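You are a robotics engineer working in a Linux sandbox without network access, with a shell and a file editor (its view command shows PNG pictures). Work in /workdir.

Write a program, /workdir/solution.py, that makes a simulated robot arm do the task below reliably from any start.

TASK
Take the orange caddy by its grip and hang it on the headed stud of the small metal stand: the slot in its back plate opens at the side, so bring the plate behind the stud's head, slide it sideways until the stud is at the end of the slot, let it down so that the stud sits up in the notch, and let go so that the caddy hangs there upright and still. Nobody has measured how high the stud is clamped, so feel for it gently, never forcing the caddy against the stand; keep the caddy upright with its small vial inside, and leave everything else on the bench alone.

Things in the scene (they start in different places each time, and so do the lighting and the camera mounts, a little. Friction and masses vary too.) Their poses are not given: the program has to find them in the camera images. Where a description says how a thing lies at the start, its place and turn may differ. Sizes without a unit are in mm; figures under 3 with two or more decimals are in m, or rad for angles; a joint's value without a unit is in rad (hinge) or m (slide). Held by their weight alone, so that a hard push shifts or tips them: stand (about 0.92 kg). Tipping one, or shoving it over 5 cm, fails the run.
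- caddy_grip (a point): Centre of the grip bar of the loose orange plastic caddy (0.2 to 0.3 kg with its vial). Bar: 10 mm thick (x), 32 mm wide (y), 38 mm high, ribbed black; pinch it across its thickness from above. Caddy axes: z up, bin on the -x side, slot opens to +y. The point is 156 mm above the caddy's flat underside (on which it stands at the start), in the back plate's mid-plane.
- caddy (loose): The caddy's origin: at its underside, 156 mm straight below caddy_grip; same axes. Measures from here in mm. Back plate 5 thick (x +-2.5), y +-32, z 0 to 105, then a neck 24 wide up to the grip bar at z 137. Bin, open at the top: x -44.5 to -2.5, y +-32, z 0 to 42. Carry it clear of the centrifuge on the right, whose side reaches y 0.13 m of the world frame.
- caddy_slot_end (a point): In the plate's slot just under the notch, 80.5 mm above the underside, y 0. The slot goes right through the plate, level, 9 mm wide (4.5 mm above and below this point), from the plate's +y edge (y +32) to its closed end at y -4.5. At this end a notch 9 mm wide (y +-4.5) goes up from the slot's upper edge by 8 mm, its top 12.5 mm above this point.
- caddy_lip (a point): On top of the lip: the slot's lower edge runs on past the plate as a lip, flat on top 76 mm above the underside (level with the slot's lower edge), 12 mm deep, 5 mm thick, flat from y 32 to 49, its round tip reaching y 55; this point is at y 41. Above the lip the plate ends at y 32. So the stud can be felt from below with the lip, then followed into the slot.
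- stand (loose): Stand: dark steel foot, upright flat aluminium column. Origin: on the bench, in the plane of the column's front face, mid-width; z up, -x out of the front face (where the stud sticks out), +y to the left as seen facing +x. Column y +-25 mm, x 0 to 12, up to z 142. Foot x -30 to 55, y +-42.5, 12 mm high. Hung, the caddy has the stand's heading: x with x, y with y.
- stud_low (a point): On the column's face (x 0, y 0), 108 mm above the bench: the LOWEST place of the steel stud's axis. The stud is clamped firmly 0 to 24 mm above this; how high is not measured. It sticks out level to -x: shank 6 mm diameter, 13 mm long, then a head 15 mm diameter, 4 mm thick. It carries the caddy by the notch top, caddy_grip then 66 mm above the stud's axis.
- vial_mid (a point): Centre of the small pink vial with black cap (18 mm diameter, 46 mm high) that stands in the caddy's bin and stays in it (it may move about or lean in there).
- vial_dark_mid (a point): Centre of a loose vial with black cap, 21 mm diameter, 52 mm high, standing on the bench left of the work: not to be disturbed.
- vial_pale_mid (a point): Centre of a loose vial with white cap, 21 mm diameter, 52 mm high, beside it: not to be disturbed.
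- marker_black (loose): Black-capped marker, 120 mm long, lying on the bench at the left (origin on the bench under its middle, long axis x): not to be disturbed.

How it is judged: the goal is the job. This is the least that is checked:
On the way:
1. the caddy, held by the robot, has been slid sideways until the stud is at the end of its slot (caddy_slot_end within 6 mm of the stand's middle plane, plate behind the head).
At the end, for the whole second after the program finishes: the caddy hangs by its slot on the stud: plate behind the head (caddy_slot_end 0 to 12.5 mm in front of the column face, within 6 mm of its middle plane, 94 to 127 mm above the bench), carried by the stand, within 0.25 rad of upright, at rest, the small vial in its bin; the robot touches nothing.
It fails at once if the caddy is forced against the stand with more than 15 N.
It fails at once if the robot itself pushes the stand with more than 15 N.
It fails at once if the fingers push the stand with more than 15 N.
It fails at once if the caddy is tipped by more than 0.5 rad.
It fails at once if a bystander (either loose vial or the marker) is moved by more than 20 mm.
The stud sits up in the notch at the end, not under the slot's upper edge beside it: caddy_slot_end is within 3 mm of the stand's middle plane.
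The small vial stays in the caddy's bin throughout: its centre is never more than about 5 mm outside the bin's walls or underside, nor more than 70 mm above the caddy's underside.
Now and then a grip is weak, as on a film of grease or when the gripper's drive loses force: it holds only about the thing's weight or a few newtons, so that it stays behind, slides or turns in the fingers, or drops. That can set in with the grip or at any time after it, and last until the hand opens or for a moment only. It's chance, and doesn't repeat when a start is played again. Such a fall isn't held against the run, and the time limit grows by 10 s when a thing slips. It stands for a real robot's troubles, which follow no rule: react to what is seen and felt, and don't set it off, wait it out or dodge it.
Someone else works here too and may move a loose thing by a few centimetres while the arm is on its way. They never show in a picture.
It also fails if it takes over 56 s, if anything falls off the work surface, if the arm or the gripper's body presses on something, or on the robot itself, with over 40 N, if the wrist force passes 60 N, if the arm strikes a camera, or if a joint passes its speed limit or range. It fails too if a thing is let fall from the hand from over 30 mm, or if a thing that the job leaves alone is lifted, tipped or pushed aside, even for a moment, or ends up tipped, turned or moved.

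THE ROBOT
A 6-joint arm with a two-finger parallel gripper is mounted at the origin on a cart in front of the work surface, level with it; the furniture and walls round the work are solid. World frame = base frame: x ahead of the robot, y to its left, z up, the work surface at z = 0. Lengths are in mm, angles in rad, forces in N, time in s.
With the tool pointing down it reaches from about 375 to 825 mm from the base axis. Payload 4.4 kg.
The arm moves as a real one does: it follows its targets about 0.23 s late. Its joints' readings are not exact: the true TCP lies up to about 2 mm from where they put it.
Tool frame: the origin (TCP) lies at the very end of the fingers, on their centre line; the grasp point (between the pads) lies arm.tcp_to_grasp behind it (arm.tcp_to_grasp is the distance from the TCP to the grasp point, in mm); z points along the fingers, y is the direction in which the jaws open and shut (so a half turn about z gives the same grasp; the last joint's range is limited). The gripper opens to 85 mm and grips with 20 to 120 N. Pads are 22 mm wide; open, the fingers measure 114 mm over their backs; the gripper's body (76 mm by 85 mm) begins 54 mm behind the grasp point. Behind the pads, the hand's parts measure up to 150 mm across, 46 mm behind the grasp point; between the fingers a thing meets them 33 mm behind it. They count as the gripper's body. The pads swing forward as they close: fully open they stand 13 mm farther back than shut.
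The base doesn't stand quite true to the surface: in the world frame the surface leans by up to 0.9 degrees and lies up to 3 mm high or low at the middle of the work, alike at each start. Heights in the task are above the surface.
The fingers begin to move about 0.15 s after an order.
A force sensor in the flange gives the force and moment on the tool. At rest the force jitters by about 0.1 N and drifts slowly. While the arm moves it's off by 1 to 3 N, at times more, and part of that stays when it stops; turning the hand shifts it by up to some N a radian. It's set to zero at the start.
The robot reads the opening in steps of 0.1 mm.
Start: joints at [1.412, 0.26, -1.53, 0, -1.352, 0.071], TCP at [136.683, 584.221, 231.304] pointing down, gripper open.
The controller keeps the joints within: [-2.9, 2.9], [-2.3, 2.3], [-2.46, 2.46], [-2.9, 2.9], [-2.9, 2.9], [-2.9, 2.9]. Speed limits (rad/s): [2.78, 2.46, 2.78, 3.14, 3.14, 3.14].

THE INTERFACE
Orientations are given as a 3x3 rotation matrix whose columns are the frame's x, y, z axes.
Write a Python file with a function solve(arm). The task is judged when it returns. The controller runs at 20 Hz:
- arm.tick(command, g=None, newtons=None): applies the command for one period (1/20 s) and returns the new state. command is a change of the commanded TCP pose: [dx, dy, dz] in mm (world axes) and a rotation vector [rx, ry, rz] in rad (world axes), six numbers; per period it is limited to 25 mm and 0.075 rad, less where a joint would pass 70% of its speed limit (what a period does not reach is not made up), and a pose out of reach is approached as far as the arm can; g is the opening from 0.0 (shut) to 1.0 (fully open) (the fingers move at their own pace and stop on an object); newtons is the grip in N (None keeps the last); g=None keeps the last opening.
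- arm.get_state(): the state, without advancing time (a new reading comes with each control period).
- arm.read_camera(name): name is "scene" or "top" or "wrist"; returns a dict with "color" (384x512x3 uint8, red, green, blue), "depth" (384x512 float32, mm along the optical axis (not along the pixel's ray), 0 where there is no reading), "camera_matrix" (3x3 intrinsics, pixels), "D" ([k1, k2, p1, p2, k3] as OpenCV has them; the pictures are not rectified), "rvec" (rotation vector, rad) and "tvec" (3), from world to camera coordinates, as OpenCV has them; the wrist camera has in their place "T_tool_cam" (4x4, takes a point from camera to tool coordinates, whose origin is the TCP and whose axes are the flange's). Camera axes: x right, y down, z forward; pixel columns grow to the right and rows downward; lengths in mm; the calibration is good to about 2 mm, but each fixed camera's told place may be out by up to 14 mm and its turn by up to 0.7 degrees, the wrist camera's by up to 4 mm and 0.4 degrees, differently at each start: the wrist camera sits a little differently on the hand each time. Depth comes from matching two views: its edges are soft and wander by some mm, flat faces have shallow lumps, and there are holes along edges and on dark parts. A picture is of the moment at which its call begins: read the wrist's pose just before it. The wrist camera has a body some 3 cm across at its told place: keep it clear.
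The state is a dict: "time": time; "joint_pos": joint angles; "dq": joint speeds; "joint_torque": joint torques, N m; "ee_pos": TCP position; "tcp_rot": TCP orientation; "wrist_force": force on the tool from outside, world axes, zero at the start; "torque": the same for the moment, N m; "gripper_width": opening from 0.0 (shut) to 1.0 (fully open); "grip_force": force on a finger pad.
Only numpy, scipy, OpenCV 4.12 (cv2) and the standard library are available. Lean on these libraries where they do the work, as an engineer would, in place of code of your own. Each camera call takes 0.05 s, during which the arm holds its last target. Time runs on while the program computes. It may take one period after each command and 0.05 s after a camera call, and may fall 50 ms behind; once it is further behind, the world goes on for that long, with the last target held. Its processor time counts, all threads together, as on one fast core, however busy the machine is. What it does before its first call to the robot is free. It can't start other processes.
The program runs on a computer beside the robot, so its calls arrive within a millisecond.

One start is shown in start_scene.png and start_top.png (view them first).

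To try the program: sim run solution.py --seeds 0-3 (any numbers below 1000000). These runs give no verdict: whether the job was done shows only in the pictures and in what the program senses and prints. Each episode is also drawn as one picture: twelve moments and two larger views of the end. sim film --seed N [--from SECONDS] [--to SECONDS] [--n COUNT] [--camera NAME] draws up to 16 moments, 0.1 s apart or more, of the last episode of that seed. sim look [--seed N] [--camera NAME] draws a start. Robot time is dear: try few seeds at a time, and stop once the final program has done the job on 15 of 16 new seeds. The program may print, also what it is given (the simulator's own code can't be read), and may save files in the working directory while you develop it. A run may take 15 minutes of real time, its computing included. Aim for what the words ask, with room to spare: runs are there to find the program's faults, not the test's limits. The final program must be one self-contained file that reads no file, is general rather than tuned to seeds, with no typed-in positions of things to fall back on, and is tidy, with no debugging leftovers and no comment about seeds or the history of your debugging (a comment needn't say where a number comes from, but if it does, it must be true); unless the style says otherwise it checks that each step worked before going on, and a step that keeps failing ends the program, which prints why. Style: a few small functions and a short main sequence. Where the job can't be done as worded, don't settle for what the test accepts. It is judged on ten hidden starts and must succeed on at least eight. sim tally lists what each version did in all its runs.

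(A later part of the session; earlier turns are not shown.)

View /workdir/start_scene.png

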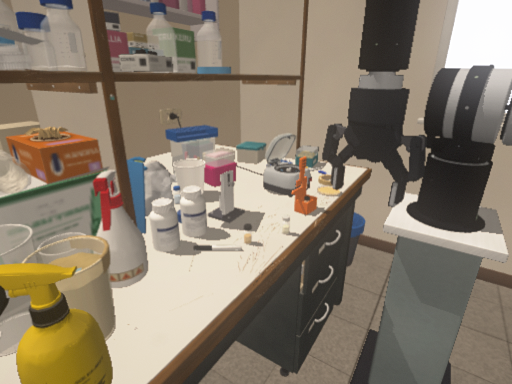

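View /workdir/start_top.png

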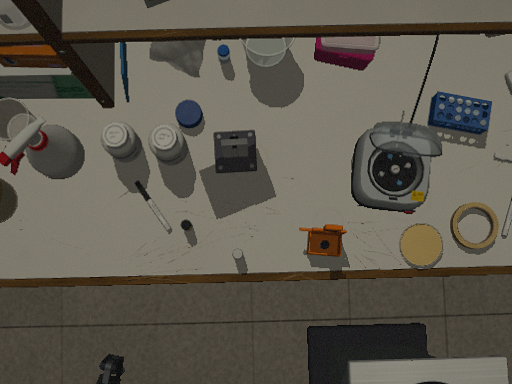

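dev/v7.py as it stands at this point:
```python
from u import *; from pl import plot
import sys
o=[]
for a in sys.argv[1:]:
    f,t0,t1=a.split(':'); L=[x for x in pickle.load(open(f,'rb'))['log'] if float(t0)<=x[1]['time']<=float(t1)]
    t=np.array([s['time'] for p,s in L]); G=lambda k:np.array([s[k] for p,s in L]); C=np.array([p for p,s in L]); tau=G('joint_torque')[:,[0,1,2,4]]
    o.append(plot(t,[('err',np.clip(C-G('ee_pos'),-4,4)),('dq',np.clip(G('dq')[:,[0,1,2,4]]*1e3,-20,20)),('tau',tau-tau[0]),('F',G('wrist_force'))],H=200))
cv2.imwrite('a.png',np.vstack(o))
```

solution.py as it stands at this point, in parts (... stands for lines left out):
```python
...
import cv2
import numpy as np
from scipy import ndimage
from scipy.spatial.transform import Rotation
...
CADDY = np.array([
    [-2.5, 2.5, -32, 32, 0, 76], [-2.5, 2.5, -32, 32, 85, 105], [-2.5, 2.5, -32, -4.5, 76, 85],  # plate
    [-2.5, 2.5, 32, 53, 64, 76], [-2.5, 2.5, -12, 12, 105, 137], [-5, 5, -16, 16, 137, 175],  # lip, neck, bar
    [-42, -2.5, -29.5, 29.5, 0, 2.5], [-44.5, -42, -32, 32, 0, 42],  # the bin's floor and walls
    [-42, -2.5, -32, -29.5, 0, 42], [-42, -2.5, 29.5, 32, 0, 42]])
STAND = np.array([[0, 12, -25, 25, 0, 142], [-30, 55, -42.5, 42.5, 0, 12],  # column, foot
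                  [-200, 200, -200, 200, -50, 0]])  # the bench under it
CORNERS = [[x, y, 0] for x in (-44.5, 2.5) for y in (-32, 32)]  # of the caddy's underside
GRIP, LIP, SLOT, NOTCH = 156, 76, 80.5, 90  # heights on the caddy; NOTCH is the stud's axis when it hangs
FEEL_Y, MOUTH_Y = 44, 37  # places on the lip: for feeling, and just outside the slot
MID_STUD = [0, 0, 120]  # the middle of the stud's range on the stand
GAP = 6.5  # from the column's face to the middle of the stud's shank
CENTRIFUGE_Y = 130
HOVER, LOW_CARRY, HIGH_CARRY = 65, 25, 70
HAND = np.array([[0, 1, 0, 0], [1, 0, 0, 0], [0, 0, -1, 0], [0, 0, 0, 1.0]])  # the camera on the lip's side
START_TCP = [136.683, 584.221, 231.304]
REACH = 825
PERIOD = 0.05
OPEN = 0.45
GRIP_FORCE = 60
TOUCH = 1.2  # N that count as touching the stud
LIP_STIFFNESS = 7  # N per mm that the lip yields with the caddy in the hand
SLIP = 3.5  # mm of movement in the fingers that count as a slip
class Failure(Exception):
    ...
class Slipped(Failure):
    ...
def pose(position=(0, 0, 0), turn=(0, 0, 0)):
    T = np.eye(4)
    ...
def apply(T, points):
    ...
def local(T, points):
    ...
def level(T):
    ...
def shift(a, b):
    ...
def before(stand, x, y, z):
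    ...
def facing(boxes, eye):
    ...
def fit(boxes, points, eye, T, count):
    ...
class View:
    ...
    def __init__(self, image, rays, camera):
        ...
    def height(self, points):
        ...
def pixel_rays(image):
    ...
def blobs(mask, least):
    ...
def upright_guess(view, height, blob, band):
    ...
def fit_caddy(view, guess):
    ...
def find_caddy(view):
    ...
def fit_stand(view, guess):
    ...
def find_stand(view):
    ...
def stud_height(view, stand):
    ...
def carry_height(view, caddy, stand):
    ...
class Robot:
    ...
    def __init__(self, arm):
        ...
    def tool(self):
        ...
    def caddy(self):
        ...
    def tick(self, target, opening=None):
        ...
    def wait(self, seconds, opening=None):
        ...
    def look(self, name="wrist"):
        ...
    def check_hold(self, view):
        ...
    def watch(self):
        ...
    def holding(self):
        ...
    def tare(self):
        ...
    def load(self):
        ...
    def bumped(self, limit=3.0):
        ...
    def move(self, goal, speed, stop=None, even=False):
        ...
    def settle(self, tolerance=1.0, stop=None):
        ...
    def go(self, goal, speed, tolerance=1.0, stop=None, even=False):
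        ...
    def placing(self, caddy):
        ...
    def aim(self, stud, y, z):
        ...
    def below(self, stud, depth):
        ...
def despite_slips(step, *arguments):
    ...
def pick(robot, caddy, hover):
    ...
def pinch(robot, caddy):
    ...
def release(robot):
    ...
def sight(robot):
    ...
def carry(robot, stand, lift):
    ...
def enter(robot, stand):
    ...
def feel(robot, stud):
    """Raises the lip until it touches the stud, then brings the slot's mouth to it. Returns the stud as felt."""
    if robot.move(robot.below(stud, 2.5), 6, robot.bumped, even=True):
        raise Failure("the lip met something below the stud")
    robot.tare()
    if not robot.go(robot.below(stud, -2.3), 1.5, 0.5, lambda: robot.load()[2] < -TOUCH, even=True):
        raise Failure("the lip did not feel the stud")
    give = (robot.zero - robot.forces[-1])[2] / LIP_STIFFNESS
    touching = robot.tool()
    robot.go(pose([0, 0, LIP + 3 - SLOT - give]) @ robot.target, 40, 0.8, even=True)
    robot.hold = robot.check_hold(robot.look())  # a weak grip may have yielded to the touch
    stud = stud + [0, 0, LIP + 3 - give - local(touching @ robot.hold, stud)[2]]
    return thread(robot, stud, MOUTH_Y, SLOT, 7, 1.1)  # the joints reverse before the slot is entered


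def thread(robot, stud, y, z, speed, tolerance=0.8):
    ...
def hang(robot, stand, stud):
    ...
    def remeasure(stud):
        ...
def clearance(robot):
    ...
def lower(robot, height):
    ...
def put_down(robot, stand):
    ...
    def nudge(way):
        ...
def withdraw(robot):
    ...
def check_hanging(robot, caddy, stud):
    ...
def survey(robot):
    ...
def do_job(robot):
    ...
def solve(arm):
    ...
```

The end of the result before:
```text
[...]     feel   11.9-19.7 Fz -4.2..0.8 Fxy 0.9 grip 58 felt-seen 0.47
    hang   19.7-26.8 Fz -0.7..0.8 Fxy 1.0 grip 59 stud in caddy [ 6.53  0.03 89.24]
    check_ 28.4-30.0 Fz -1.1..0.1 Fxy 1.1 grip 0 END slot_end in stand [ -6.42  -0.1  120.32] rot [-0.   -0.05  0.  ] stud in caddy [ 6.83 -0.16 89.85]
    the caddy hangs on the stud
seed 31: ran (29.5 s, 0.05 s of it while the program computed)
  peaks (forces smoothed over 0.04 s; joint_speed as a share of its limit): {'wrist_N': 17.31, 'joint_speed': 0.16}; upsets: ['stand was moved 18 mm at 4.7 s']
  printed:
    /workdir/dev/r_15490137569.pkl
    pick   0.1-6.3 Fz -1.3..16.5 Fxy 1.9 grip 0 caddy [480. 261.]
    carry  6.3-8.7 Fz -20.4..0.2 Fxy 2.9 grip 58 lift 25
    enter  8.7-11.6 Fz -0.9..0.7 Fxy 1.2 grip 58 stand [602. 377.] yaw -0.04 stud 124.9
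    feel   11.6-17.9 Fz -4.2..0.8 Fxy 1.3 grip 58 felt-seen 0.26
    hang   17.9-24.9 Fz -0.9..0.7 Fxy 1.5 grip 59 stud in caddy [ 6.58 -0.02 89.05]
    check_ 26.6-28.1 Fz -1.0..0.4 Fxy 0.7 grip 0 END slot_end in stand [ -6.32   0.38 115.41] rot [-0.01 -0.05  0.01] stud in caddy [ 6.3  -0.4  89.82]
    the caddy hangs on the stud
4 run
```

```bash
cd /workdir/dev; python3 v7.py r_15490115124.pkl:12.5:28 r_15433976603.pkl:18.5:35; cat ../solution.py harness.py > run.py; cat >> run.py <<'E'

_ch=check_hanging
def check_hanging(robot,caddy,stud):
    _ch(robot,caddy,stud); o=[]
    for i in range(10):
        caddy,_=fit_caddy(robot.look(),caddy); o.append(local(level(caddy),apply(caddy,[0,0,156]))[:2]); robot.wait(.05)
    print('rest',np.array(o).T)
E
cd ..; sim run dev/run.py --seeds 28 | tail -8
```

View /workdir/dev/a.png

```text
    feel   12.8-19.9 Fz -1.2..0.7 Fxy 1.0 grip 41 felt-seen 0.35
    hang   19.9-27.2 Fz -0.6..1.0 Fxy 1.1 grip 41 stud in caddy [ 7.16 -0.34 89.43]
    check_ 28.9-30.4 Fz -0.7..0.1 Fxy 0.8 grip 0 END slot_end in stand [ -7.31   0.12 118.3 ] rot [-0.04 -0.07  0.01] stud in caddy [ 7.66 -0.62 89.15]
    rest [[-11.08 -11.19 -11.11 -11.04 -11.18 -11.24 -11.09 -11.08 -11.27 -11.12]
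     [  3.7    3.18   3.49   3.47   3.37   3.56   3.29   3.26   3.51   3.4 ]]
    the caddy hangs on the stud
seed 28 drawn, picture: /workdir/pics/film_59_28.png
1 run
```

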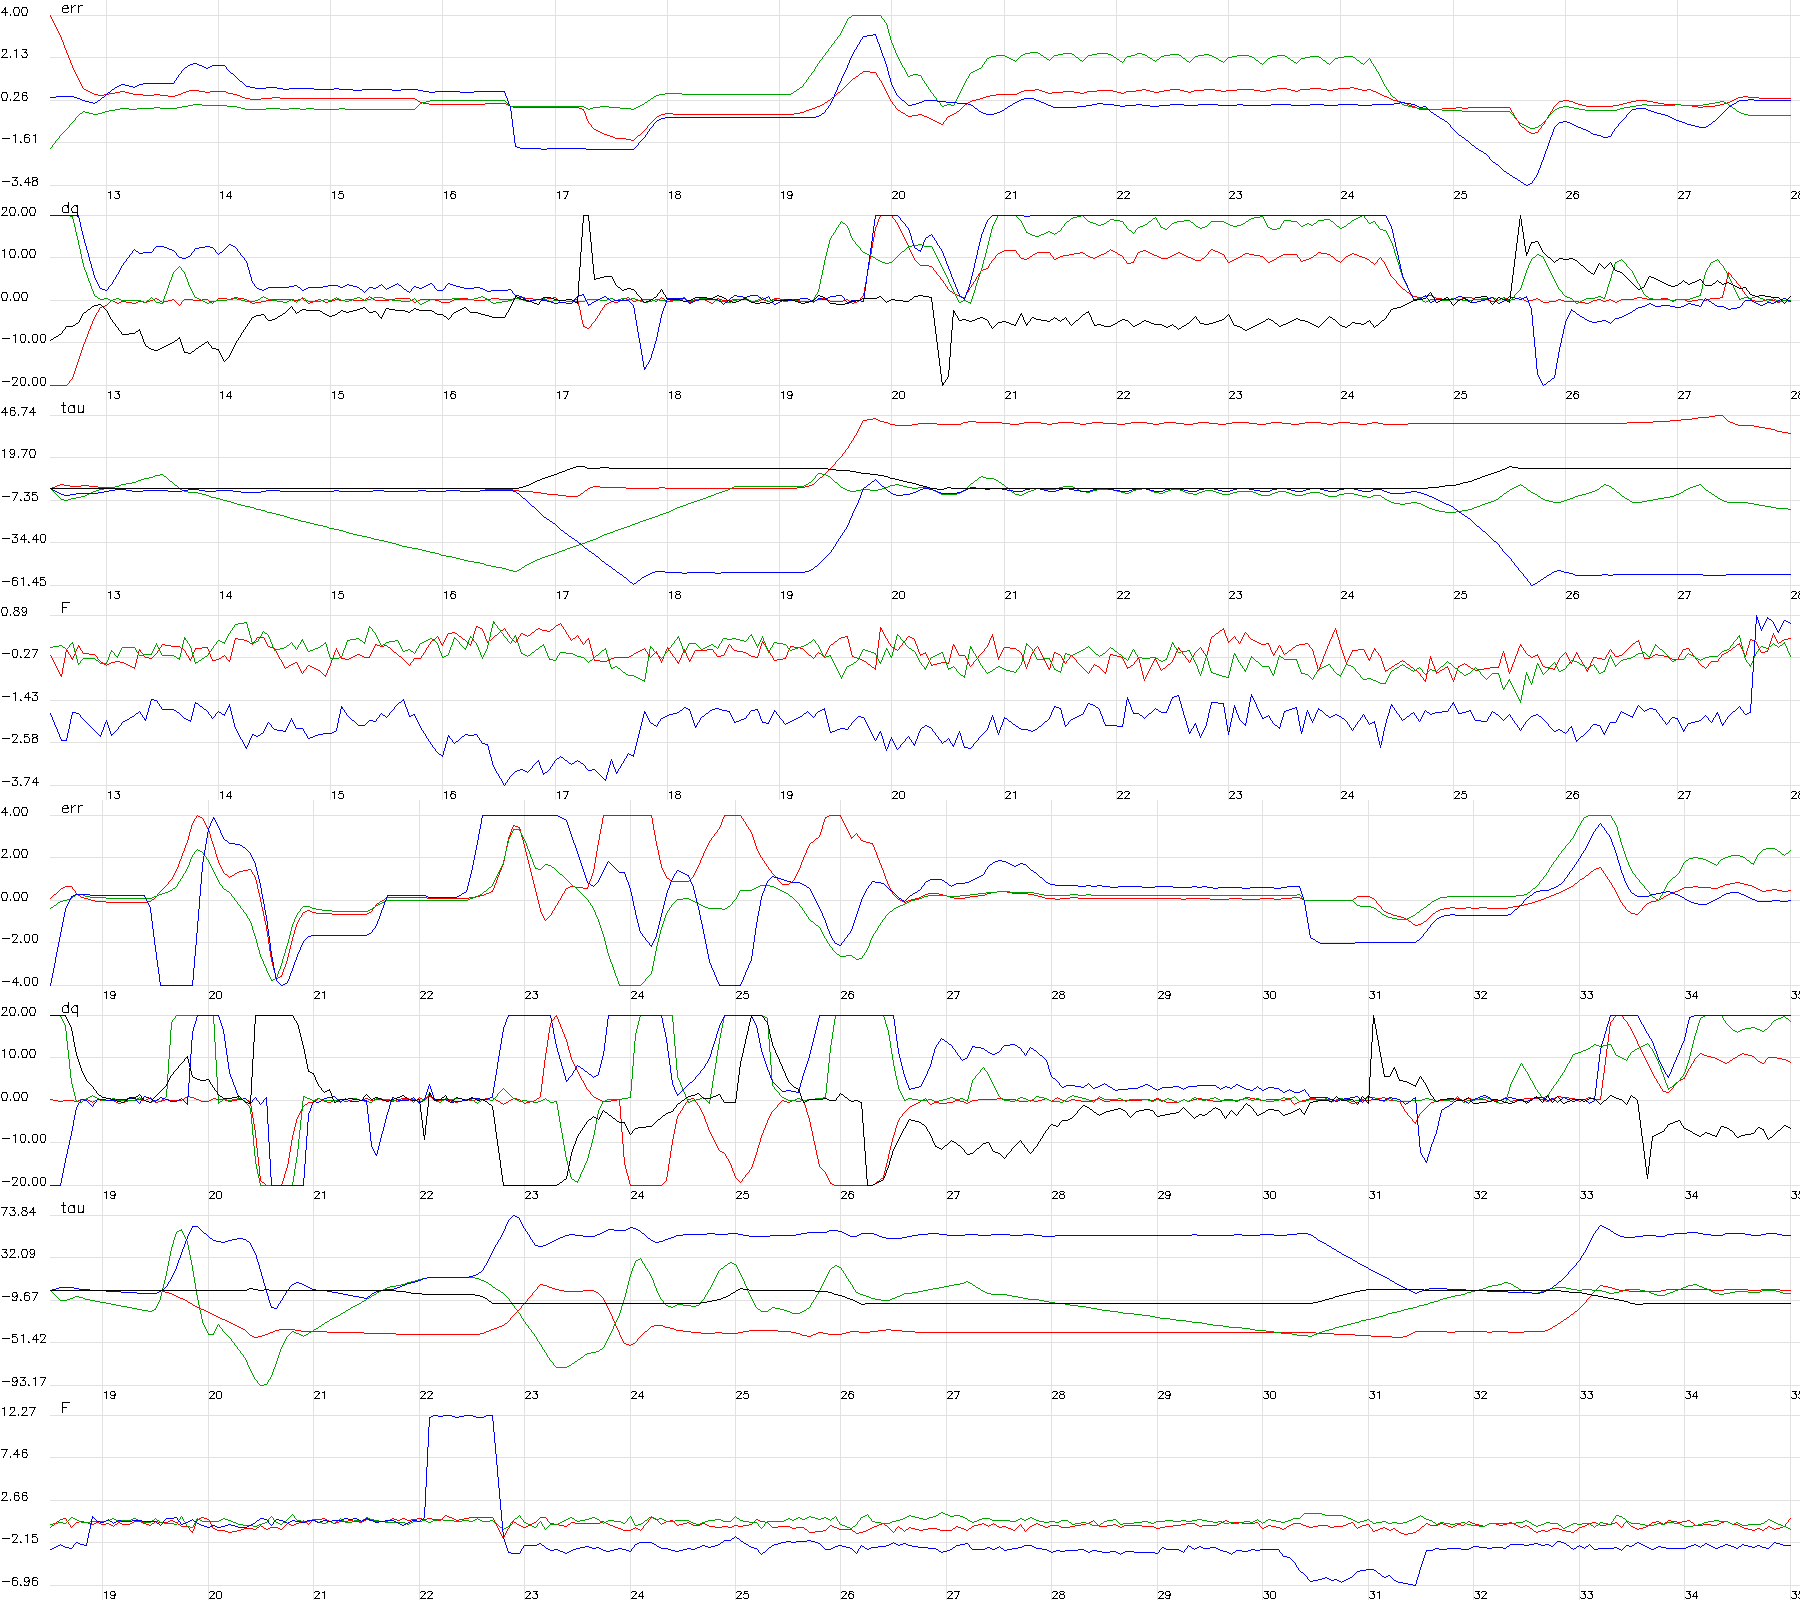

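```bash
cd /workdir; sed -i 's/SLOT - give\]) @ robot.target, 40, 0.8, even/SLOT - give]) @ robot.target, 40, 1.2, even/' solution.py; awk 'length>120{print FILENAME": "FNR}' solution.py; wc -l solution.py; sed -n '1,42p;195,600p' solution.py
```

```text
566 solution.py
"""Hang the orange caddy on the stand's stud.

Lengths are in mm and poses are 4x4 matrices. The top camera finds the caddy and the stand roughly;
box models fitted to the wrist camera's depth then give both in one picture, so that the camera's
mounting error cancels. The stud's height is felt with the lip. While the caddy is held, the wrist
camera watches it for slips.
"""
import cv2
import numpy as np
from scipy import ndimage
from scipy.spatial.transform import Rotation

# Boxes in each thing's own frame: x from, x to, y from, y to, z from, z to.
CADDY = np.array([
    [-2.5, 2.5, -32, 32, 0, 76], [-2.5, 2.5, -32, 32, 85, 105], [-2.5, 2.5, -32, -4.5, 76, 85],  # plate
    [-2.5, 2.5, 32, 53, 64, 76], [-2.5, 2.5, -12, 12, 105, 137], [-5, 5, -16, 16, 137, 175],  # lip, neck, bar
    [-42, -2.5, -29.5, 29.5, 0, 2.5], [-44.5, -42, -32, 32, 0, 42],  # the bin's floor and walls
    [-42, -2.5, -32, -29.5, 0, 42], [-42, -2.5, 29.5, 32, 0, 42]])
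STAND = np.array([[0, 12, -25, 25, 0, 142], [-30, 55, -42.5, 42.5, 0, 12],  # column, foot
                  [-200, 200, -200, 200, -50, 0]])  # the bench under it
CORNERS = [[x, y, 0] for x in (-44.5, 2.5) for y in (-32, 32)]  # of the caddy's underside
GRIP, LIP, SLOT, NOTCH = 156, 76, 80.5, 90  # heights on the caddy; NOTCH is the stud's axis when it hangs
FEEL_Y, MOUTH_Y = 44, 37  # places on the lip: for feeling, and just outside the slot
MID_STUD = [0, 0, 120]  # the middle of the stud's range on the stand
GAP = 6.5  # from the column's face to the middle of the stud's shank
CENTRIFUGE_Y = 130
HOVER, LOW_CARRY, HIGH_CARRY = 65, 25, 70

HAND = np.array([[0, 1, 0, 0], [1, 0, 0, 0], [0, 0, -1, 0], [0, 0, 0, 1.0]])  # the camera on the lip's side
START_TCP = [136.683, 584.221, 231.304]
REACH = 825
PERIOD = 0.05
OPEN = 0.45
GRIP_FORCE = 60
TOUCH = 1.2  # N that count as touching the stud
LIP_STIFFNESS = 7  # N per mm that the lip yields with the caddy in the hand
SLIP = 3.5  # mm of movement in the fingers that count as a slip


class Failure(Exception):
    """A step did not work."""

def carry_height(view, caddy, stand):
    """Low, so that a slipping caddy has not far to go, unless a small thing stands near the way."""
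    height = view.height(view.points)
    start = apply(caddy, [-21, 0, 0])[:2]
    way = apply(stand, [-80, -30, 0])[:2] - start
    for blob in blobs(view.usable & (height > 18), 20):
        offset = np.median(view.points[blob][:, :2], 0) - start
        along = min(1, offset @ way / (way @ way))
        if height[blob].max() < 70 and np.linalg.norm(offset) > 42 and along > 0:
            if np.linalg.norm(offset - along * way) < 80:
                return HIGH_CARRY
    return LOW_CARRY


# ---------------------------------------------------------------- the robot

class Robot:
    """Keeps the commanded tool pose (target) and, while it is held, the caddy's pose in the hand (hold)."""

    def __init__(self, arm):
        self.arm, self.state = arm, arm.get_state()
        self.target = self.tool()
        self.target[:3, 3] = START_TCP
        self.hold, self.looked, self.rays = None, 0.0, {}
        self.forces, self.zero = [], np.zeros(3)

    def tool(self):
        return pose(self.state["ee_pos"], Rotation.from_matrix(self.state["tcp_rot"]).as_rotvec())

    def caddy(self):
        return self.tool() @ self.hold

    def tick(self, target, opening=None):
        turn = Rotation.from_matrix(target[:3, :3] @ self.target[:3, :3].T).as_rotvec()
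        self.state = self.arm.tick(np.r_[target[:3, 3] - self.target[:3, 3], turn], opening, GRIP_FORCE)
        self.target = target
        self.forces.append(self.state["wrist_force"])

    def wait(self, seconds, opening=None):
        for _ in range(round(seconds / PERIOD)):
            self.tick(self.target, opening)

    def look(self, name="wrist"):
        self.state = self.arm.get_state()
        self.looked, image = self.state["time"], self.arm.read_camera(name)
        if name not in self.rays:
            self.rays[name] = pixel_rays(image)
        if name == "wrist":
            return View(image, self.rays[name], self.tool() @ image["T_tool_cam"])
        return View(image, self.rays[name], np.linalg.inv(pose(image["tvec"], image["rvec"])))

    def check_hold(self, view):
        """The caddy's pose in the hand as the view shows it. Raises Slipped if that has changed."""
        expected = self.caddy()
        seen, match = fit_caddy(view, expected)
        if match < 0.8:
            seen, match = max((seen, match), find_caddy(view), key=lambda result: result[1])
        hold = np.linalg.inv(self.tool()) @ seen
        if shift(seen, expected) > SLIP:
            self.hold = hold
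            raise Slipped(f"the caddy moved {shift(seen, expected):.0f} mm in the fingers")
        return hold

    def watch(self):
        if self.hold is not None and self.state["time"] - self.looked > 0.3:
            self.check_hold(self.look())

    def holding(self):
        """Whether the fingers stand a bar's thickness apart with the bar between them."""
        x, y, z = local(self.caddy(), self.state["ee_pos"])
        return 6 < self.state["gripper_width"] * 85 < 14 and abs(x) < 8 and abs(y) < 24 and z < 173

    def tare(self):
        self.zero = np.median(self.forces[-7:], 0)

    def load(self):
        return np.median(self.forces[-3:], 0) - self.zero

    def bumped(self, limit=3.0):
        return np.linalg.norm(self.load()) > limit

    def move(self, goal, speed, stop=None, even=False):
        """Straight move, eased unless `even`. Returns True if stop() cut it short."""
        start, began = self.target, self.arm.get_state()["time"]
        way = goal[:3, 3] - start[:3, 3]
        turn = Rotation.from_matrix(goal[:3, :3] @ start[:3, :3].T).as_rotvec()
        duration = max(np.linalg.norm(way) / speed, np.linalg.norm(turn) / 0.4) + (0.01 if even else 0.3)
        done = 0.0
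        while done < 1:
            done = min(1.0, done + 1.5 * PERIOD / duration, (self.arm.get_state()["time"] + PERIOD - began) / duration)
            share = done if even else (1 - np.cos(np.pi * done)) / 2
            target = pose(turn=share * turn) @ start
            target[:3, 3] = start[:3, 3] + share * way
            self.tick(target)
            if stop and stop():
                return True
            self.watch()
        return False

    def settle(self, tolerance=1.0, stop=None):
        """Waits for the arm to arrive: it lags, and a joint that reverses sticks for up to a second."""
        for _ in range(40):
            self.tick(self.target)
            if stop and stop():
                return True
            error = np.linalg.norm(self.state["ee_pos"] - self.target[:3, 3])
            if error < tolerance and abs(self.state["dq"]).max() < 0.01 * tolerance:
                break
            self.watch()
        return False

    def go(self, goal, speed, tolerance=1.0, stop=None, even=False):
        """Moves and waits to arrive. If stop() cuts it short, halts where the arm is and returns True."""
        stopped = self.move(goal, speed, stop, even) or self.settle(tolerance, stop)
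        if stopped:
            self.tick(pose(self.state["ee_pos"] - self.target[:3, 3]) @ self.target)
        return stopped

    def placing(self, caddy):
        """The tool pose that gives the held caddy this pose."""
        return caddy @ np.linalg.inv(self.hold)

    def aim(self, stud, y, z):
        """The tool pose, not turned, that puts the point (y, z) of the caddy's plate on the stud's shank."""
        return pose(stud - apply(self.target @ self.hold, [GAP, y, z])) @ self.target

    def below(self, stud, depth):
        """The tool pose with the lip this far under the stud, on a slanting line that leaves the shoulder still.

        The shoulder joint moves in jerks at a creeping pace.
        """
        q, outward = self.state["joint_pos"], self.state["ee_pos"][:2] / np.linalg.norm(self.state["ee_pos"][:2])
        return pose(-depth * np.r_[-outward / np.tan(q[1] - q[2]), 1]) @ self.aim(stud, FEEL_Y, LIP + 3)


# ---------------------------------------------------------------- the steps

def despite_slips(step, *arguments):
    """Runs a step that must be seen through, starting it afresh from the new hold after each slip."""
    for _ in range(15):
        try:
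            return step(*arguments)
        except Slipped as slip:
            print(f"{step.__name__}: {slip}")
    raise Failure("the caddy keeps slipping")


def pick(robot, caddy, hover):
    """Closes in on the caddy from `hover` mm above it, looking again after each move, and pinches its bar."""
    grasp, above = pose([0, 0, GRIP + 1 - robot.arm.tcp_to_grasp]) @ HAND, pose([0, 0, hover])
    robot.wait(0.1, OPEN)
    for _ in range(4):
        robot.go(above @ level(caddy) @ grasp, 170, 3)
        expected, (caddy, match) = caddy, find_caddy(robot.look())
        if match > 0.6 and caddy[2, 2] > np.cos(0.45):
            if shift(caddy, expected) > 8:
                robot.move(above @ caddy @ grasp, 100)
            robot.tare()
            blocked = robot.go(caddy @ grasp, 70, 1.5, lambda: robot.bumped(6))
            expected, (caddy, match) = caddy, find_caddy(robot.look())
            if not blocked and match > 0.6 and shift(caddy, expected) < 5 and pinch(robot, caddy):
                return
        caddy, above = pose([0, 0, expected[2, 3] - caddy[2, 3]]) @ caddy, pose([0, 0, HOVER])
        robot.move(pose([0, 0, (above @ caddy @ grasp - robot.target)[2, 3]]) @ robot.target, 100)
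    raise Failure("could not take hold of the caddy")


def pinch(robot, caddy):
    """Shuts the fingers and measures the hold. Opens them again if they have not got the bar."""
    robot.tick(pose([0, 0, 1]) @ robot.target)  # so that the arm does not creep on down
    robot.wait(0.65, 0.0)
    caddy, _ = fit_caddy(robot.look(), caddy)
    robot.hold = np.linalg.inv(robot.tool()) @ caddy
    if robot.holding():
        return True
    release(robot)
    return False


def release(robot):
    """Opens the fingers. Returns the pose that the caddy had."""
    caddy, robot.hold = robot.caddy(), None
    robot.wait(0.6, OPEN)
    return caddy


def sight(robot):
    """Measures the caddy in the hand and the stand in one picture. Returns the stand and the picture."""
    view = robot.look()
    robot.hold = robot.check_hold(view)
    stand, match = find_stand(view)
    if match < 0.6:
        raise Failure("the stand is not seen clearly")
    return stand, view


def carry(robot, stand, lift):
    """Lifts the caddy and takes it to a place in front of the stand. Returns the stand as seen from there."""
    caddy, goal = level(robot.caddy()), level(before(stand, -72, -30, 0))
    goal[2, 3] = caddy[2, 3]
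    far = shift(caddy, goal) > 35
    up = pose([0, 0, lift if far else LOW_CARRY])
    robot.go(robot.placing(up @ caddy), 60, 3)
    x = local(stand, caddy[:3, 3])[0]
    if x > -50:  # beside the stand: back first, then across
        robot.move(robot.placing(pose(stand[:3, 0] * (-72 - x)) @ up @ caddy), 100)
    if far:
        robot.go(robot.placing(up @ goal), 120, 3)
    return sight(robot)[0]


def enter(robot, stand):
    """Passes the lip under the stud's head. Returns the stand and the stud's root as seen."""
    robot.go(robot.placing(before(stand, -32, -FEEL_Y, 32)), 70, 2)
    for _ in range(3):
        expected, (stand, view) = stand, sight(robot)
        height = stud_height(view, stand)
        robot.go(robot.placing(stand @ pose([-24, -FEEL_Y, height - LIP - 12])), 40, 1.5)
        if shift(stand, expected) < 6:
            stud = apply(stand, [0, 0, height])
            robot.tare()
            if robot.go(robot.below(stud, 9), 25, 1, robot.bumped):
                raise Failure("the lip did not pass under the stud's head")
            return stand, stud
    raise Failure("the stand does not stay in one place")


def feel(robot, stud):
    """Raises the lip until it touches the stud, then brings the slot's mouth to it. Returns the stud as felt."""
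    if robot.move(robot.below(stud, 2.5), 6, robot.bumped, even=True):
        raise Failure("the lip met something below the stud")
    robot.tare()
    if not robot.go(robot.below(stud, -2.3), 1.5, 0.5, lambda: robot.load()[2] < -TOUCH, even=True):
        raise Failure("the lip did not feel the stud")
    give = (robot.zero - robot.forces[-1])[2] / LIP_STIFFNESS
    touching = robot.tool()
    robot.go(pose([0, 0, LIP + 3 - SLOT - give]) @ robot.target, 40, 1.2, even=True)
    robot.hold = robot.check_hold(robot.look())  # a weak grip may have yielded to the touch
    stud = stud + [0, 0, LIP + 3 - give - local(touching @ robot.hold, stud)[2]]
    return thread(robot, stud, MOUTH_Y, SLOT, 7, 1.1)  # the joints reverse before the slot is entered


def thread(robot, stud, y, z, speed, tolerance=0.8):
    """Guides the plate's point (y, z) to the stud. Where it binds, it gives way and corrects the stud's place."""
    for _ in range(5):
        if not robot.go(robot.aim(stud, y, z), speed, tolerance, robot.bumped, even=True):
            return stud
        away = robot.load() / np.linalg.norm(robot.load())
        print(f"the caddy binds on the stud with {robot.load().round(1)} N")
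        stud = stud + 0.8 * away
        robot.go(pose(1.2 * away) @ robot.target, 40, 0.7, even=True)
        robot.wait(0.25)
        robot.tare()
    raise Failure("the caddy keeps binding on the stud")


def hang(robot, stand, stud):
    """Slides the slot over the stud to its end and lets the caddy down until the notch all but rests on it."""
    def remeasure(stud):
        view = robot.look()
        robot.hold = robot.check_hold(view)
        seen, match = fit_stand(view, stand)
        return apply(seen, local(stand, stud) * [0, 0, 1]) if match > 0.6 else stud

    for _ in range(3):
        _, y, z = local(robot.caddy(), stud)
        if abs(y) > 2.5 or z < SLOT + 4:
            if not robot.holding() or (y > 32 and abs(z - SLOT) > 2):
                raise Failure("the caddy slipped before the stud was at the slot's end")
            stud = remeasure(thread(robot, stud, 0, SLOT, 10))
            stud = thread(robot, stud, 0.4, SLOT, 5)  # off centre: the arm strays outwards as it starts down
            stud = thread(robot, stud, 0.4, NOTCH - 3, 4, 1.5)
        robot.tare()
        robot.go(robot.aim(stud, 0, NOTCH - 0.7), 2.5, 0.8, lambda: robot.load()[2] > TOUCH, even=True)
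        stud = remeasure(stud)
        _, y, z = local(robot.caddy(), stud)
        if abs(y) < 2.5 and z > NOTCH - 3:
            return stud
    raise Failure("the stud does not go into the notch")


def clearance(robot):
    """Height of the held caddy's lowest corner above the bench."""
    robot.settle(3)
    view = robot.look()
    robot.hold = robot.check_hold(view)
    return view.height(apply(robot.caddy(), CORNERS)).min()


def lower(robot, height):
    drop = clearance(robot) - height
    if drop > 1 and robot.holding():
        robot.tare()
        robot.go(pose([0, 0, -drop]) @ robot.target, 35, 2, lambda: robot.bumped(5))


def put_down(robot, stand):
    """Stands the caddy on the bench, first taking it out from behind the stud's head and off the foot."""
    def nudge(way):
        despite_slips(robot.go, pose(way) @ robot.target, 35, 4)

    rise = max(0, 18 - despite_slips(clearance, robot))
    if robot.holding() and local(stand, robot.caddy()[:3, 3])[0] > -45:
        aside = min(0, local(robot.caddy(), apply(stand, MID_STUD))[1] - FEEL_Y)
        nudge(stand[:3, 1] * aside + [0, 0, rise])
        despite_slips(lower, robot, 21)  # over the foot, and the lip under the lowest place of the head
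        x, y, z = local(stand, robot.caddy()[:3, 3])
        out = stand[:3, 0] * min(0, -28 - x)
        farther = before(stand, -55, y, z)[:3, 3] - apply(stand, [x, y, z]) - out
        nudge(out + [0, 0, 3])  # rising, in case the caddy rests on the foot
        nudge(farther + [0, 0, 2])
    despite_slips(lower, robot, 1)


def withdraw(robot):
    robot.go(pose([0, 0, 45]) @ robot.target, 80, 4)


def check_hanging(robot, caddy, stud):
    """Waits until the caddy hangs still and upright with the stud in its notch."""
    for _ in range(8):
        robot.wait(0.4)
        last, (caddy, match) = caddy, fit_caddy(robot.look(), caddy)
        _, y, z = local(caddy, stud)
        if match < 0.6 or abs(y) > 3 or abs(z - NOTCH) > 3 or caddy[2, 2] < np.cos(0.2):
            raise Failure("the caddy does not hang by its notch")
        if shift(caddy, last) < 1:
            return robot.wait(0.6)
    raise Failure("the caddy does not come to rest")


def survey(robot):
    """Rough poses of the caddy and the stand from the top camera, and the height to carry at."""
    view = robot.look("top")
    (caddy, _), (stand, _) = find_caddy(view), find_stand(view)
    caddy[2, 3] = 0  # it stands on the bench, whose height this camera may misjudge
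    return caddy, stand, carry_height(view, caddy, stand)


def do_job(robot):
    caddy, stand, lift = survey(robot)
    hover = HOVER
    for _ in range(4):
        pick(robot, caddy, hover)
        try:
            stand = carry(robot, stand, lift)
            stand, stud = enter(robot, stand)
            stud = feel(robot, stud)
            stud = despite_slips(hang, robot, stand, stud)
        except Failure as failure:
            x, y, _ = local(robot.caddy(), apply(stand, MID_STUD))
            if abs(x) < 15 and abs(y) < 33:  # on the stud already, so it cannot be put down
                raise
            print(f"gripping anew: {failure}")
            put_down(robot, stand)
            hover = 0 if robot.holding() else HOVER
            caddy = release(robot)
            if hover:
                withdraw(robot)
        else:
            caddy = release(robot)
            withdraw(robot)
            return check_hanging(robot, caddy, stud)
    raise Failure("every try to hang the caddy went wrong")


def solve(arm):
    try:
        do_job(Robot(arm))
        print("the caddy hangs on the stud")
    except Failure as failure:
        print(f"stopped: {failure}")
```

```bash
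cd /workdir; sim run solution.py --seeds 100-103 | grep -v "printed"; sim run solution.py --seeds 104-107 | grep -v "printed"
```

```text
seed 100: ran (31.0 s, 0.05 s of it while the program computed)
  peaks (forces smoothed over 0.04 s; joint_speed as a share of its limit): {'wrist_N': 7.09, 'joint_speed': 0.22}
    the caddy hangs on the stud
seed 101: ran (28.86 s, 0.06 s of it while the program computed)
  peaks (forces smoothed over 0.04 s; joint_speed as a share of its limit): {'wrist_N': 12.96, 'joint_speed': 0.17}
    the caddy hangs on the stud
seed 102: ran (29.65 s, 0.05 s of it while the program computed)
  peaks (forces smoothed over 0.04 s; joint_speed as a share of its limit): {'wrist_N': 7.68, 'joint_speed': 0.2}; upsets: ['stand was moved 26 mm at 3.1 s']
    the caddy hangs on the stud
seed 103: ran (30.25 s, 0.05 s of it while the program computed)
  peaks (forces smoothed over 0.04 s; joint_speed as a share of its limit): {'wrist_N': 10.19, 'joint_speed': 0.19}; upsets: ['stand was moved 18 mm at 2.9 s']
    the caddy hangs on the stud
seed 100 drawn, picture: /workdir/pics/film_63_100.png
seed 101 drawn, picture: /workdir/pics/film_63_101.png
seed 102 drawn, picture: /workdir/pics/film_63_102.png
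seed 103 drawn, picture: /workdir/pics/film_63_103.png
4 run
seed 104: ran (30.6 s, 0.05 s of it while the program computed)
  peaks (forces smoothed over 0.04 s; joint_speed as a share of its limit): {'wrist_N': 5.72, 'joint_speed': 0.18}
    the caddy hangs on the stud
seed 105: ran (31.0 s, 0.05 s of it while the program computed)
  peaks (forces smoothed over 0.04 s; joint_speed as a share of its limit): {'wrist_N': 24.2, 'joint_speed': 0.18}; upsets: ['stand was moved 29 mm at 8.6 s']
    the caddy hangs on the stud
seed 106: ran (29.75 s, 0.05 s of it while the program computed)
  peaks (forces smoothed over 0.04 s; joint_speed as a share of its limit): {'wrist_N': 10.63, 'joint_speed': 0.16}
    the caddy hangs on the stud
seed 107: ran (30.45 s, 0.05 s of it while the program computed)
  peaks (forces smoothed over 0.04 s; joint_speed as a share of its limit): {'wrist_N': 14.15, 'joint_speed': 0.24}
    the caddy hangs on the stud
seed 104 drawn, picture: /workdir/pics/film_67_104.png
seed 105 drawn, picture: /workdir/pics/film_67_105.png
seed 106 drawn, picture: /workdir/pics/film_67_106.png
seed 107 drawn, picture: /workdir/pics/film_67_107.png
4 run
```

```bash
cd /workdir; sim film --seed 105 --from 5.5 --to 13 --n 16 --camera wrist; cd dev; rm -f r_*; cat ../solution.py harness.py > run.py; cd ..; sim run dev/run.py --seeds 105
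```

View /workdir/pics/part_4_105.png

```text
picture: /workdir/pics/part_4_105.png
seed 105: ran (31.25 s)
  peaks (forces smoothed over 0.04 s; joint_speed as a share of its limit): {'wrist_N': 22.38, 'joint_speed': 0.18}; upsets: ['stand was moved 29 mm at 8.5 s']
  printed:
    /workdir/dev/r_15751618804.pkl
    pick   0.1-6.3 Fz -0.9..18.1 Fxy 2.0 grip 0 caddy [392. 237.]
    carry  6.3-9.2 Fz -21.6..0.3 Fxy 3.2 grip 58 lift 25
    enter  9.2-12.8 Fz -0.9..1.0 Fxy 1.0 grip 58 stand [616. 356.] yaw -0.02 stud 112.6
    feel   12.8-19.4 Fz -4.8..1.1 Fxy 1.9 grip 58 felt-seen 0.24
    hang   19.4-26.8 Fz -0.8..1.1 Fxy 1.7 grip 59 stud in caddy [ 6.25  0.75 89.2 ]
    check_ 28.4-29.9 Fz -1.2..0.2 Fxy 0.8 grip 0 END slot_end in stand [ -5.34  -0.51 103.29] rot [ 0.02 -0.04  0.01] stud in caddy [ 5.83  0.77 89.81]
    the caddy hangs on the stud
seed 105 drawn, picture: /workdir/pics/film_68_105.png
1 run
```

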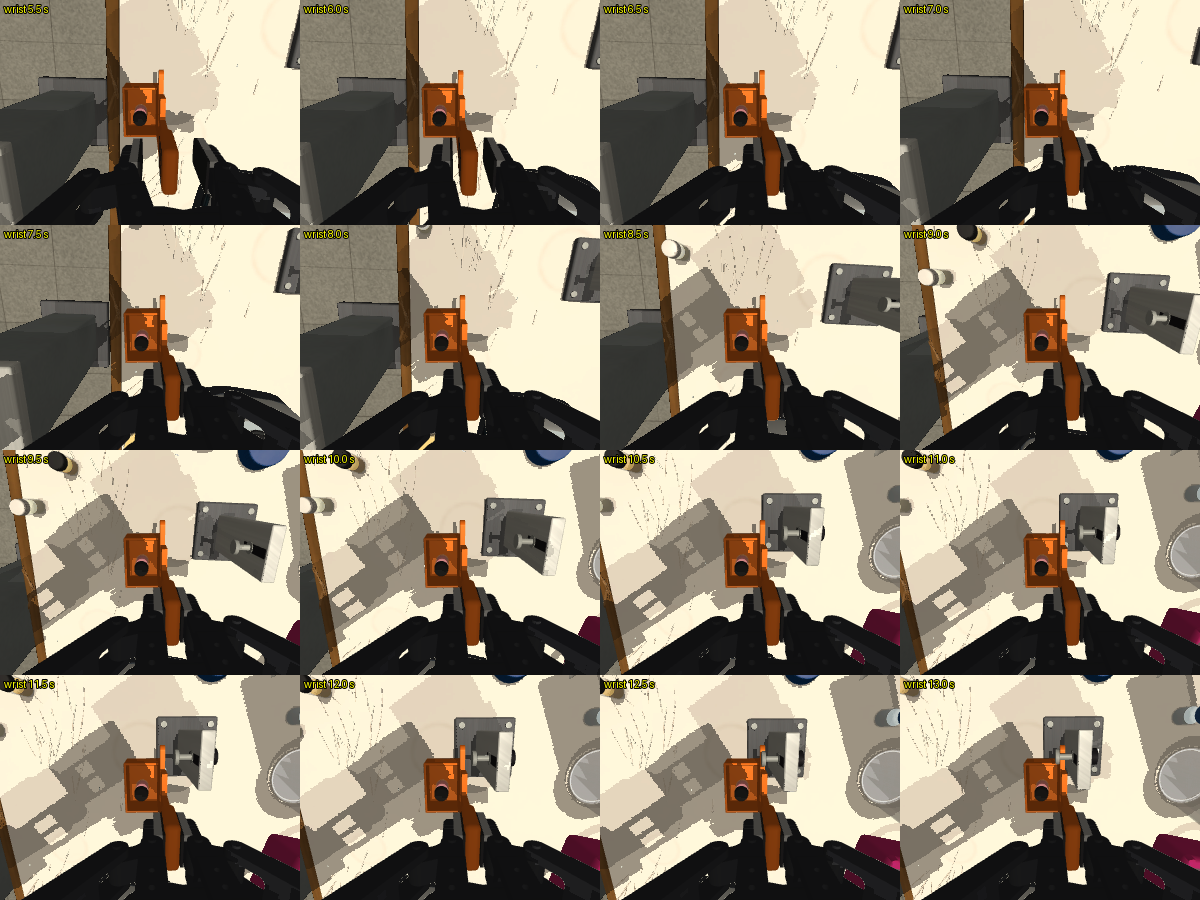

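```bash
cd /workdir; sim run solution.py --seeds 108-111 | grep -v "printed"; sim run solution.py --seeds 112-115 | grep -v "printed"; python3 - <<'E'
import cv2,glob,numpy as np,re
ims=[]
for s in range(100,116):
    f=sorted(glob.glob(f'/workdir/pics/film_*_{s}.png'),key=lambda f:int(f.split('_')[1]))[0]
    im=cv2.imread(f)[675:1125,:600][20:380,80:520].copy(); cv2.putText(im,str(s),(5,22),0,.7,(0,0,255),2); ims.append(im)
cv2.imwrite('/workdir/dev/a.png',np.vstack([np.hstack(ims[i:i+4]) for i in range(0,16,4)]))
E
sim tally | tail -8
```

View /workdir/dev/a.png

```text
seed 108: ran (29.25 s, 0.05 s of it while the program computed)
  peaks (forces smoothed over 0.04 s; joint_speed as a share of its limit): {'wrist_N': 7.9, 'joint_speed': 0.25}; upsets: ['stand was moved 27 mm at 7.5 s']
    the caddy hangs on the stud
seed 109: ran (29.65 s)
  peaks (forces smoothed over 0.04 s; joint_speed as a share of its limit): {'wrist_N': 12.7, 'joint_speed': 0.19}
    the caddy hangs on the stud
seed 110: ran (28.25 s, 0.05 s of it while the program computed)
  peaks (forces smoothed over 0.04 s; joint_speed as a share of its limit): {'wrist_N': 13.09, 'joint_speed': 0.21}
    the caddy hangs on the stud
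seed 111: ran (30.15 s, 0.05 s of it while the program computed)
  peaks (forces smoothed over 0.04 s; joint_speed as a share of its limit): {'wrist_N': 16.58, 'joint_speed': 0.23}
    the caddy hangs on the stud
seed 108 drawn, picture: /workdir/pics/film_72_108.png
seed 109 drawn, picture: /workdir/pics/film_72_109.png
seed 110 drawn, picture: /workdir/pics/film_72_110.png
seed 111 drawn, picture: /workdir/pics/film_72_111.png
4 run
seed 112: ran (31.7 s, 0.05 s of it while the program computed)
  peaks (forces smoothed over 0.04 s; joint_speed as a share of its limit): {'wrist_N': 12.34, 'joint_speed': 0.16}
    the caddy hangs on the stud
seed 113: ran (30.0 s, 0.05 s of it while the program computed)
  peaks (forces smoothed over 0.04 s; joint_speed as a share of its limit): {'wrist_N': 18.28, 'joint_speed': 0.17}
    the caddy hangs on the stud
seed 114: ran (30.55 s, 0.05 s of it while the program computed)
  peaks (forces smoothed over 0.04 s; joint_speed as a share of its limit): {'wrist_N': 7.42, 'joint_speed': 0.17}
    the caddy hangs on the stud
seed 115: ran (30.2 s, 0.05 s of it while the program computed)
  peaks (forces smoothed over 0.04 s; joint_speed as a share of its limit): {'wrist_N': 10.58, 'joint_speed': 0.17}
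    the caddy hangs on the stud
seed 112 drawn, picture: /workdir/pics/film_76_112.png
seed 113 drawn, picture: /workdir/pics/film_76_113.png
seed 114 drawn, picture: /workdir/pics/film_76_114.png
seed 115 drawn, picture: /workdir/pics/film_76_115.png
4 run
version 13, dev/f2.py: 1 runs, on seeds 17; peak wrist force 8 N, highest fall 7 mm, largest shift of a thing to be left alone 0 mm
version 14, dev/run.py: 4 runs, on seeds 20-23; peak wrist force 18 N, highest fall 1 mm, largest shift of a thing to be left alone 0 mm
version 15, dev/run.py: 4 runs, on seeds 24-27; peak wrist force 12 N, highest fall 1 mm, largest shift of a thing to be left alone 0 mm
version 16, dev/f2.py: 1 runs, on seeds 23; peak wrist force 18 N, highest fall 4 mm, largest shift of a thing to be left alone 0 mm
version 17, dev/run.py: 4 runs, on seeds 28-31; peak wrist force 17 N, highest fall 0 mm, largest shift of a thing to be left alone 0 mm
version 18, dev/run.py: 1 runs, on seeds 28; peak wrist force 3 N, highest fall 0 mm, largest shift of a thing to be left alone 0 mm
version 19, solution.py as it stands: 16 runs, on seeds 100-115; peak wrist force 24 N, highest fall 0 mm, largest shift of a thing to be left alone 0 mm
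version 20, dev/run.py: 1 runs, on seeds 105; peak wrist force 22 N, highest fall 0 mm, largest shift of a thing to be left alone 0 mm
```

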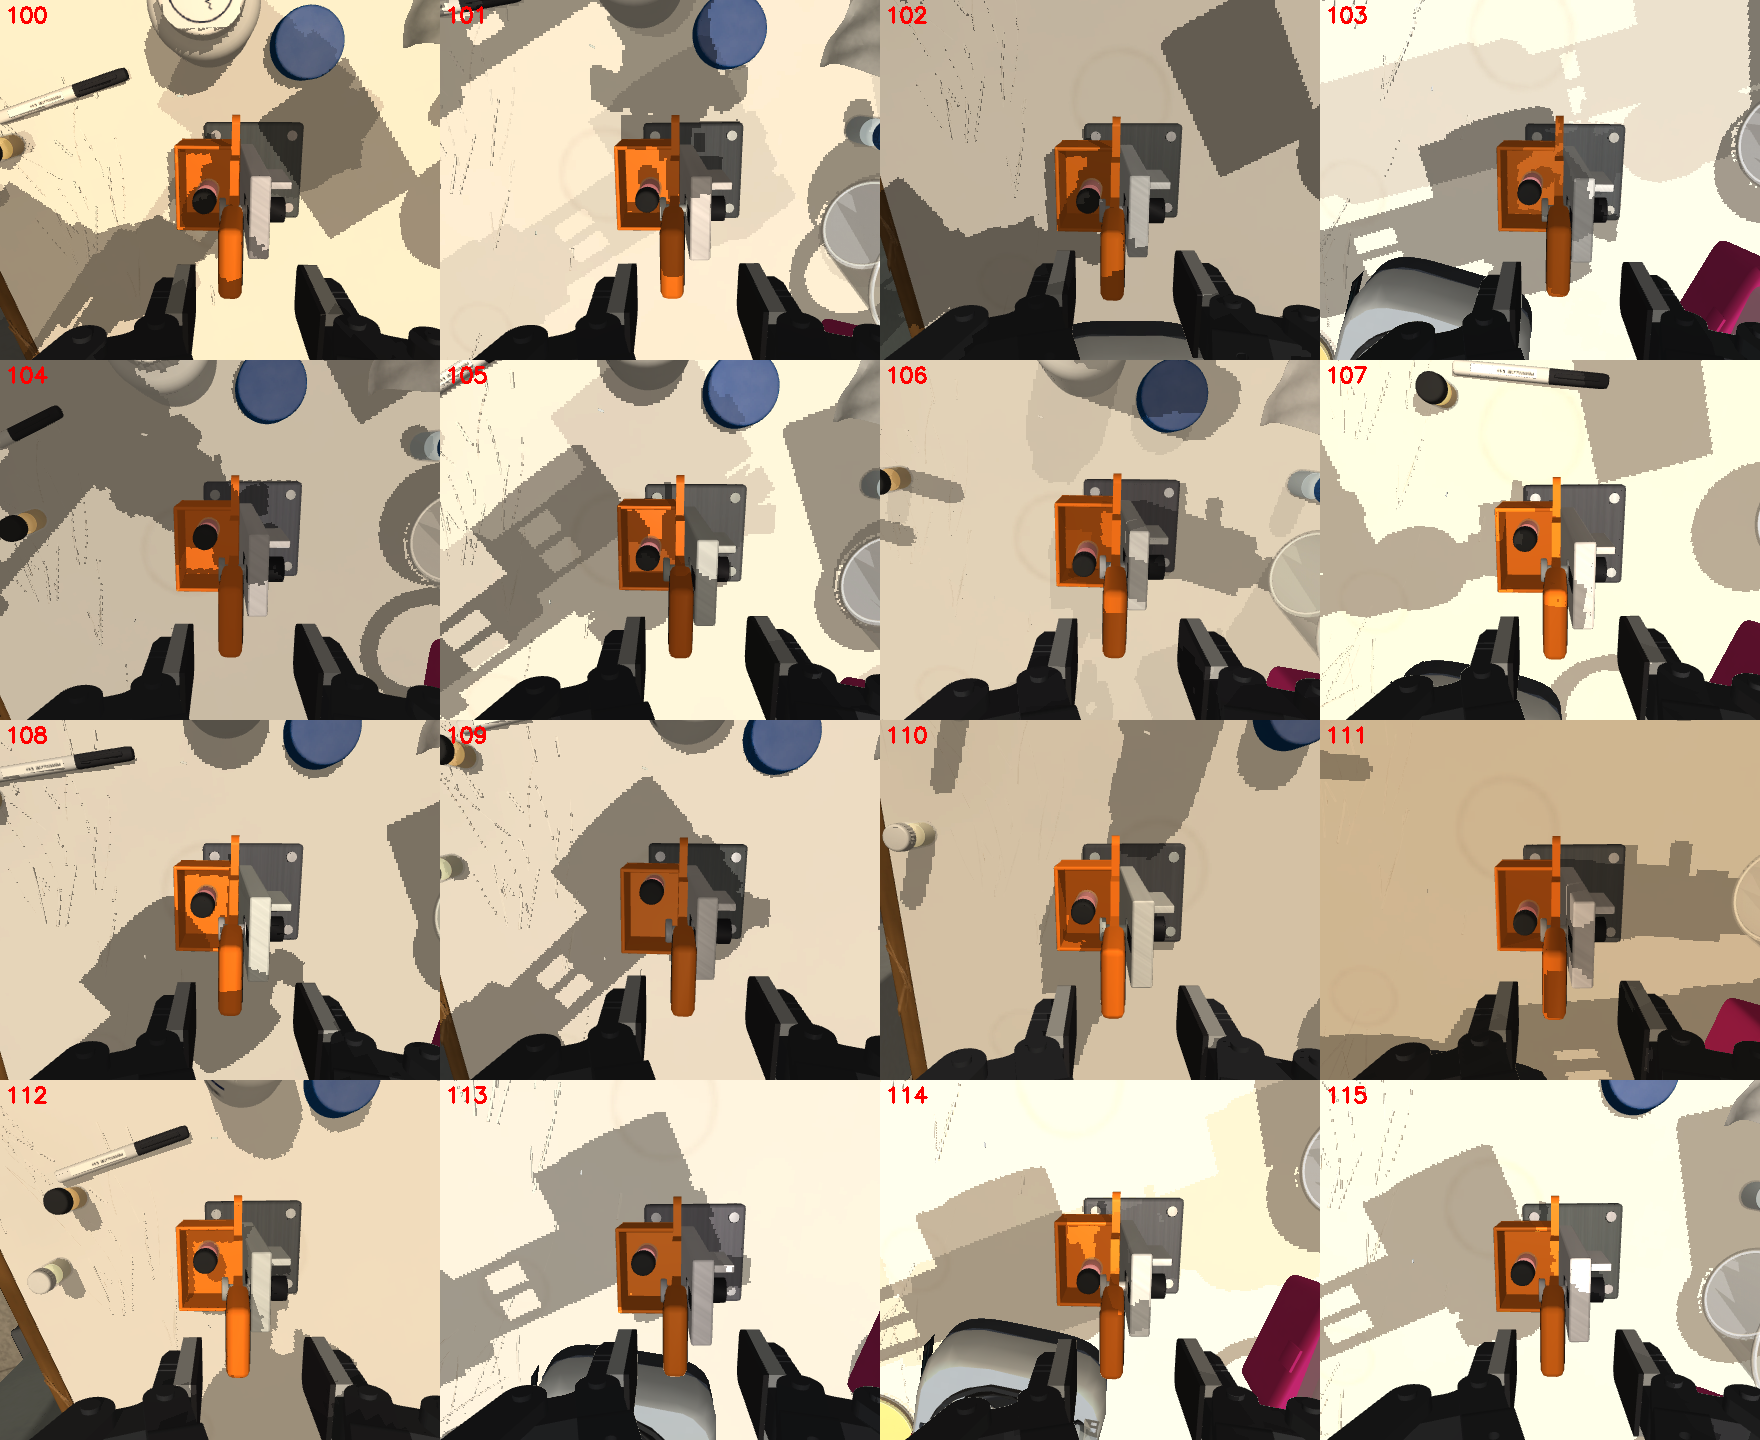

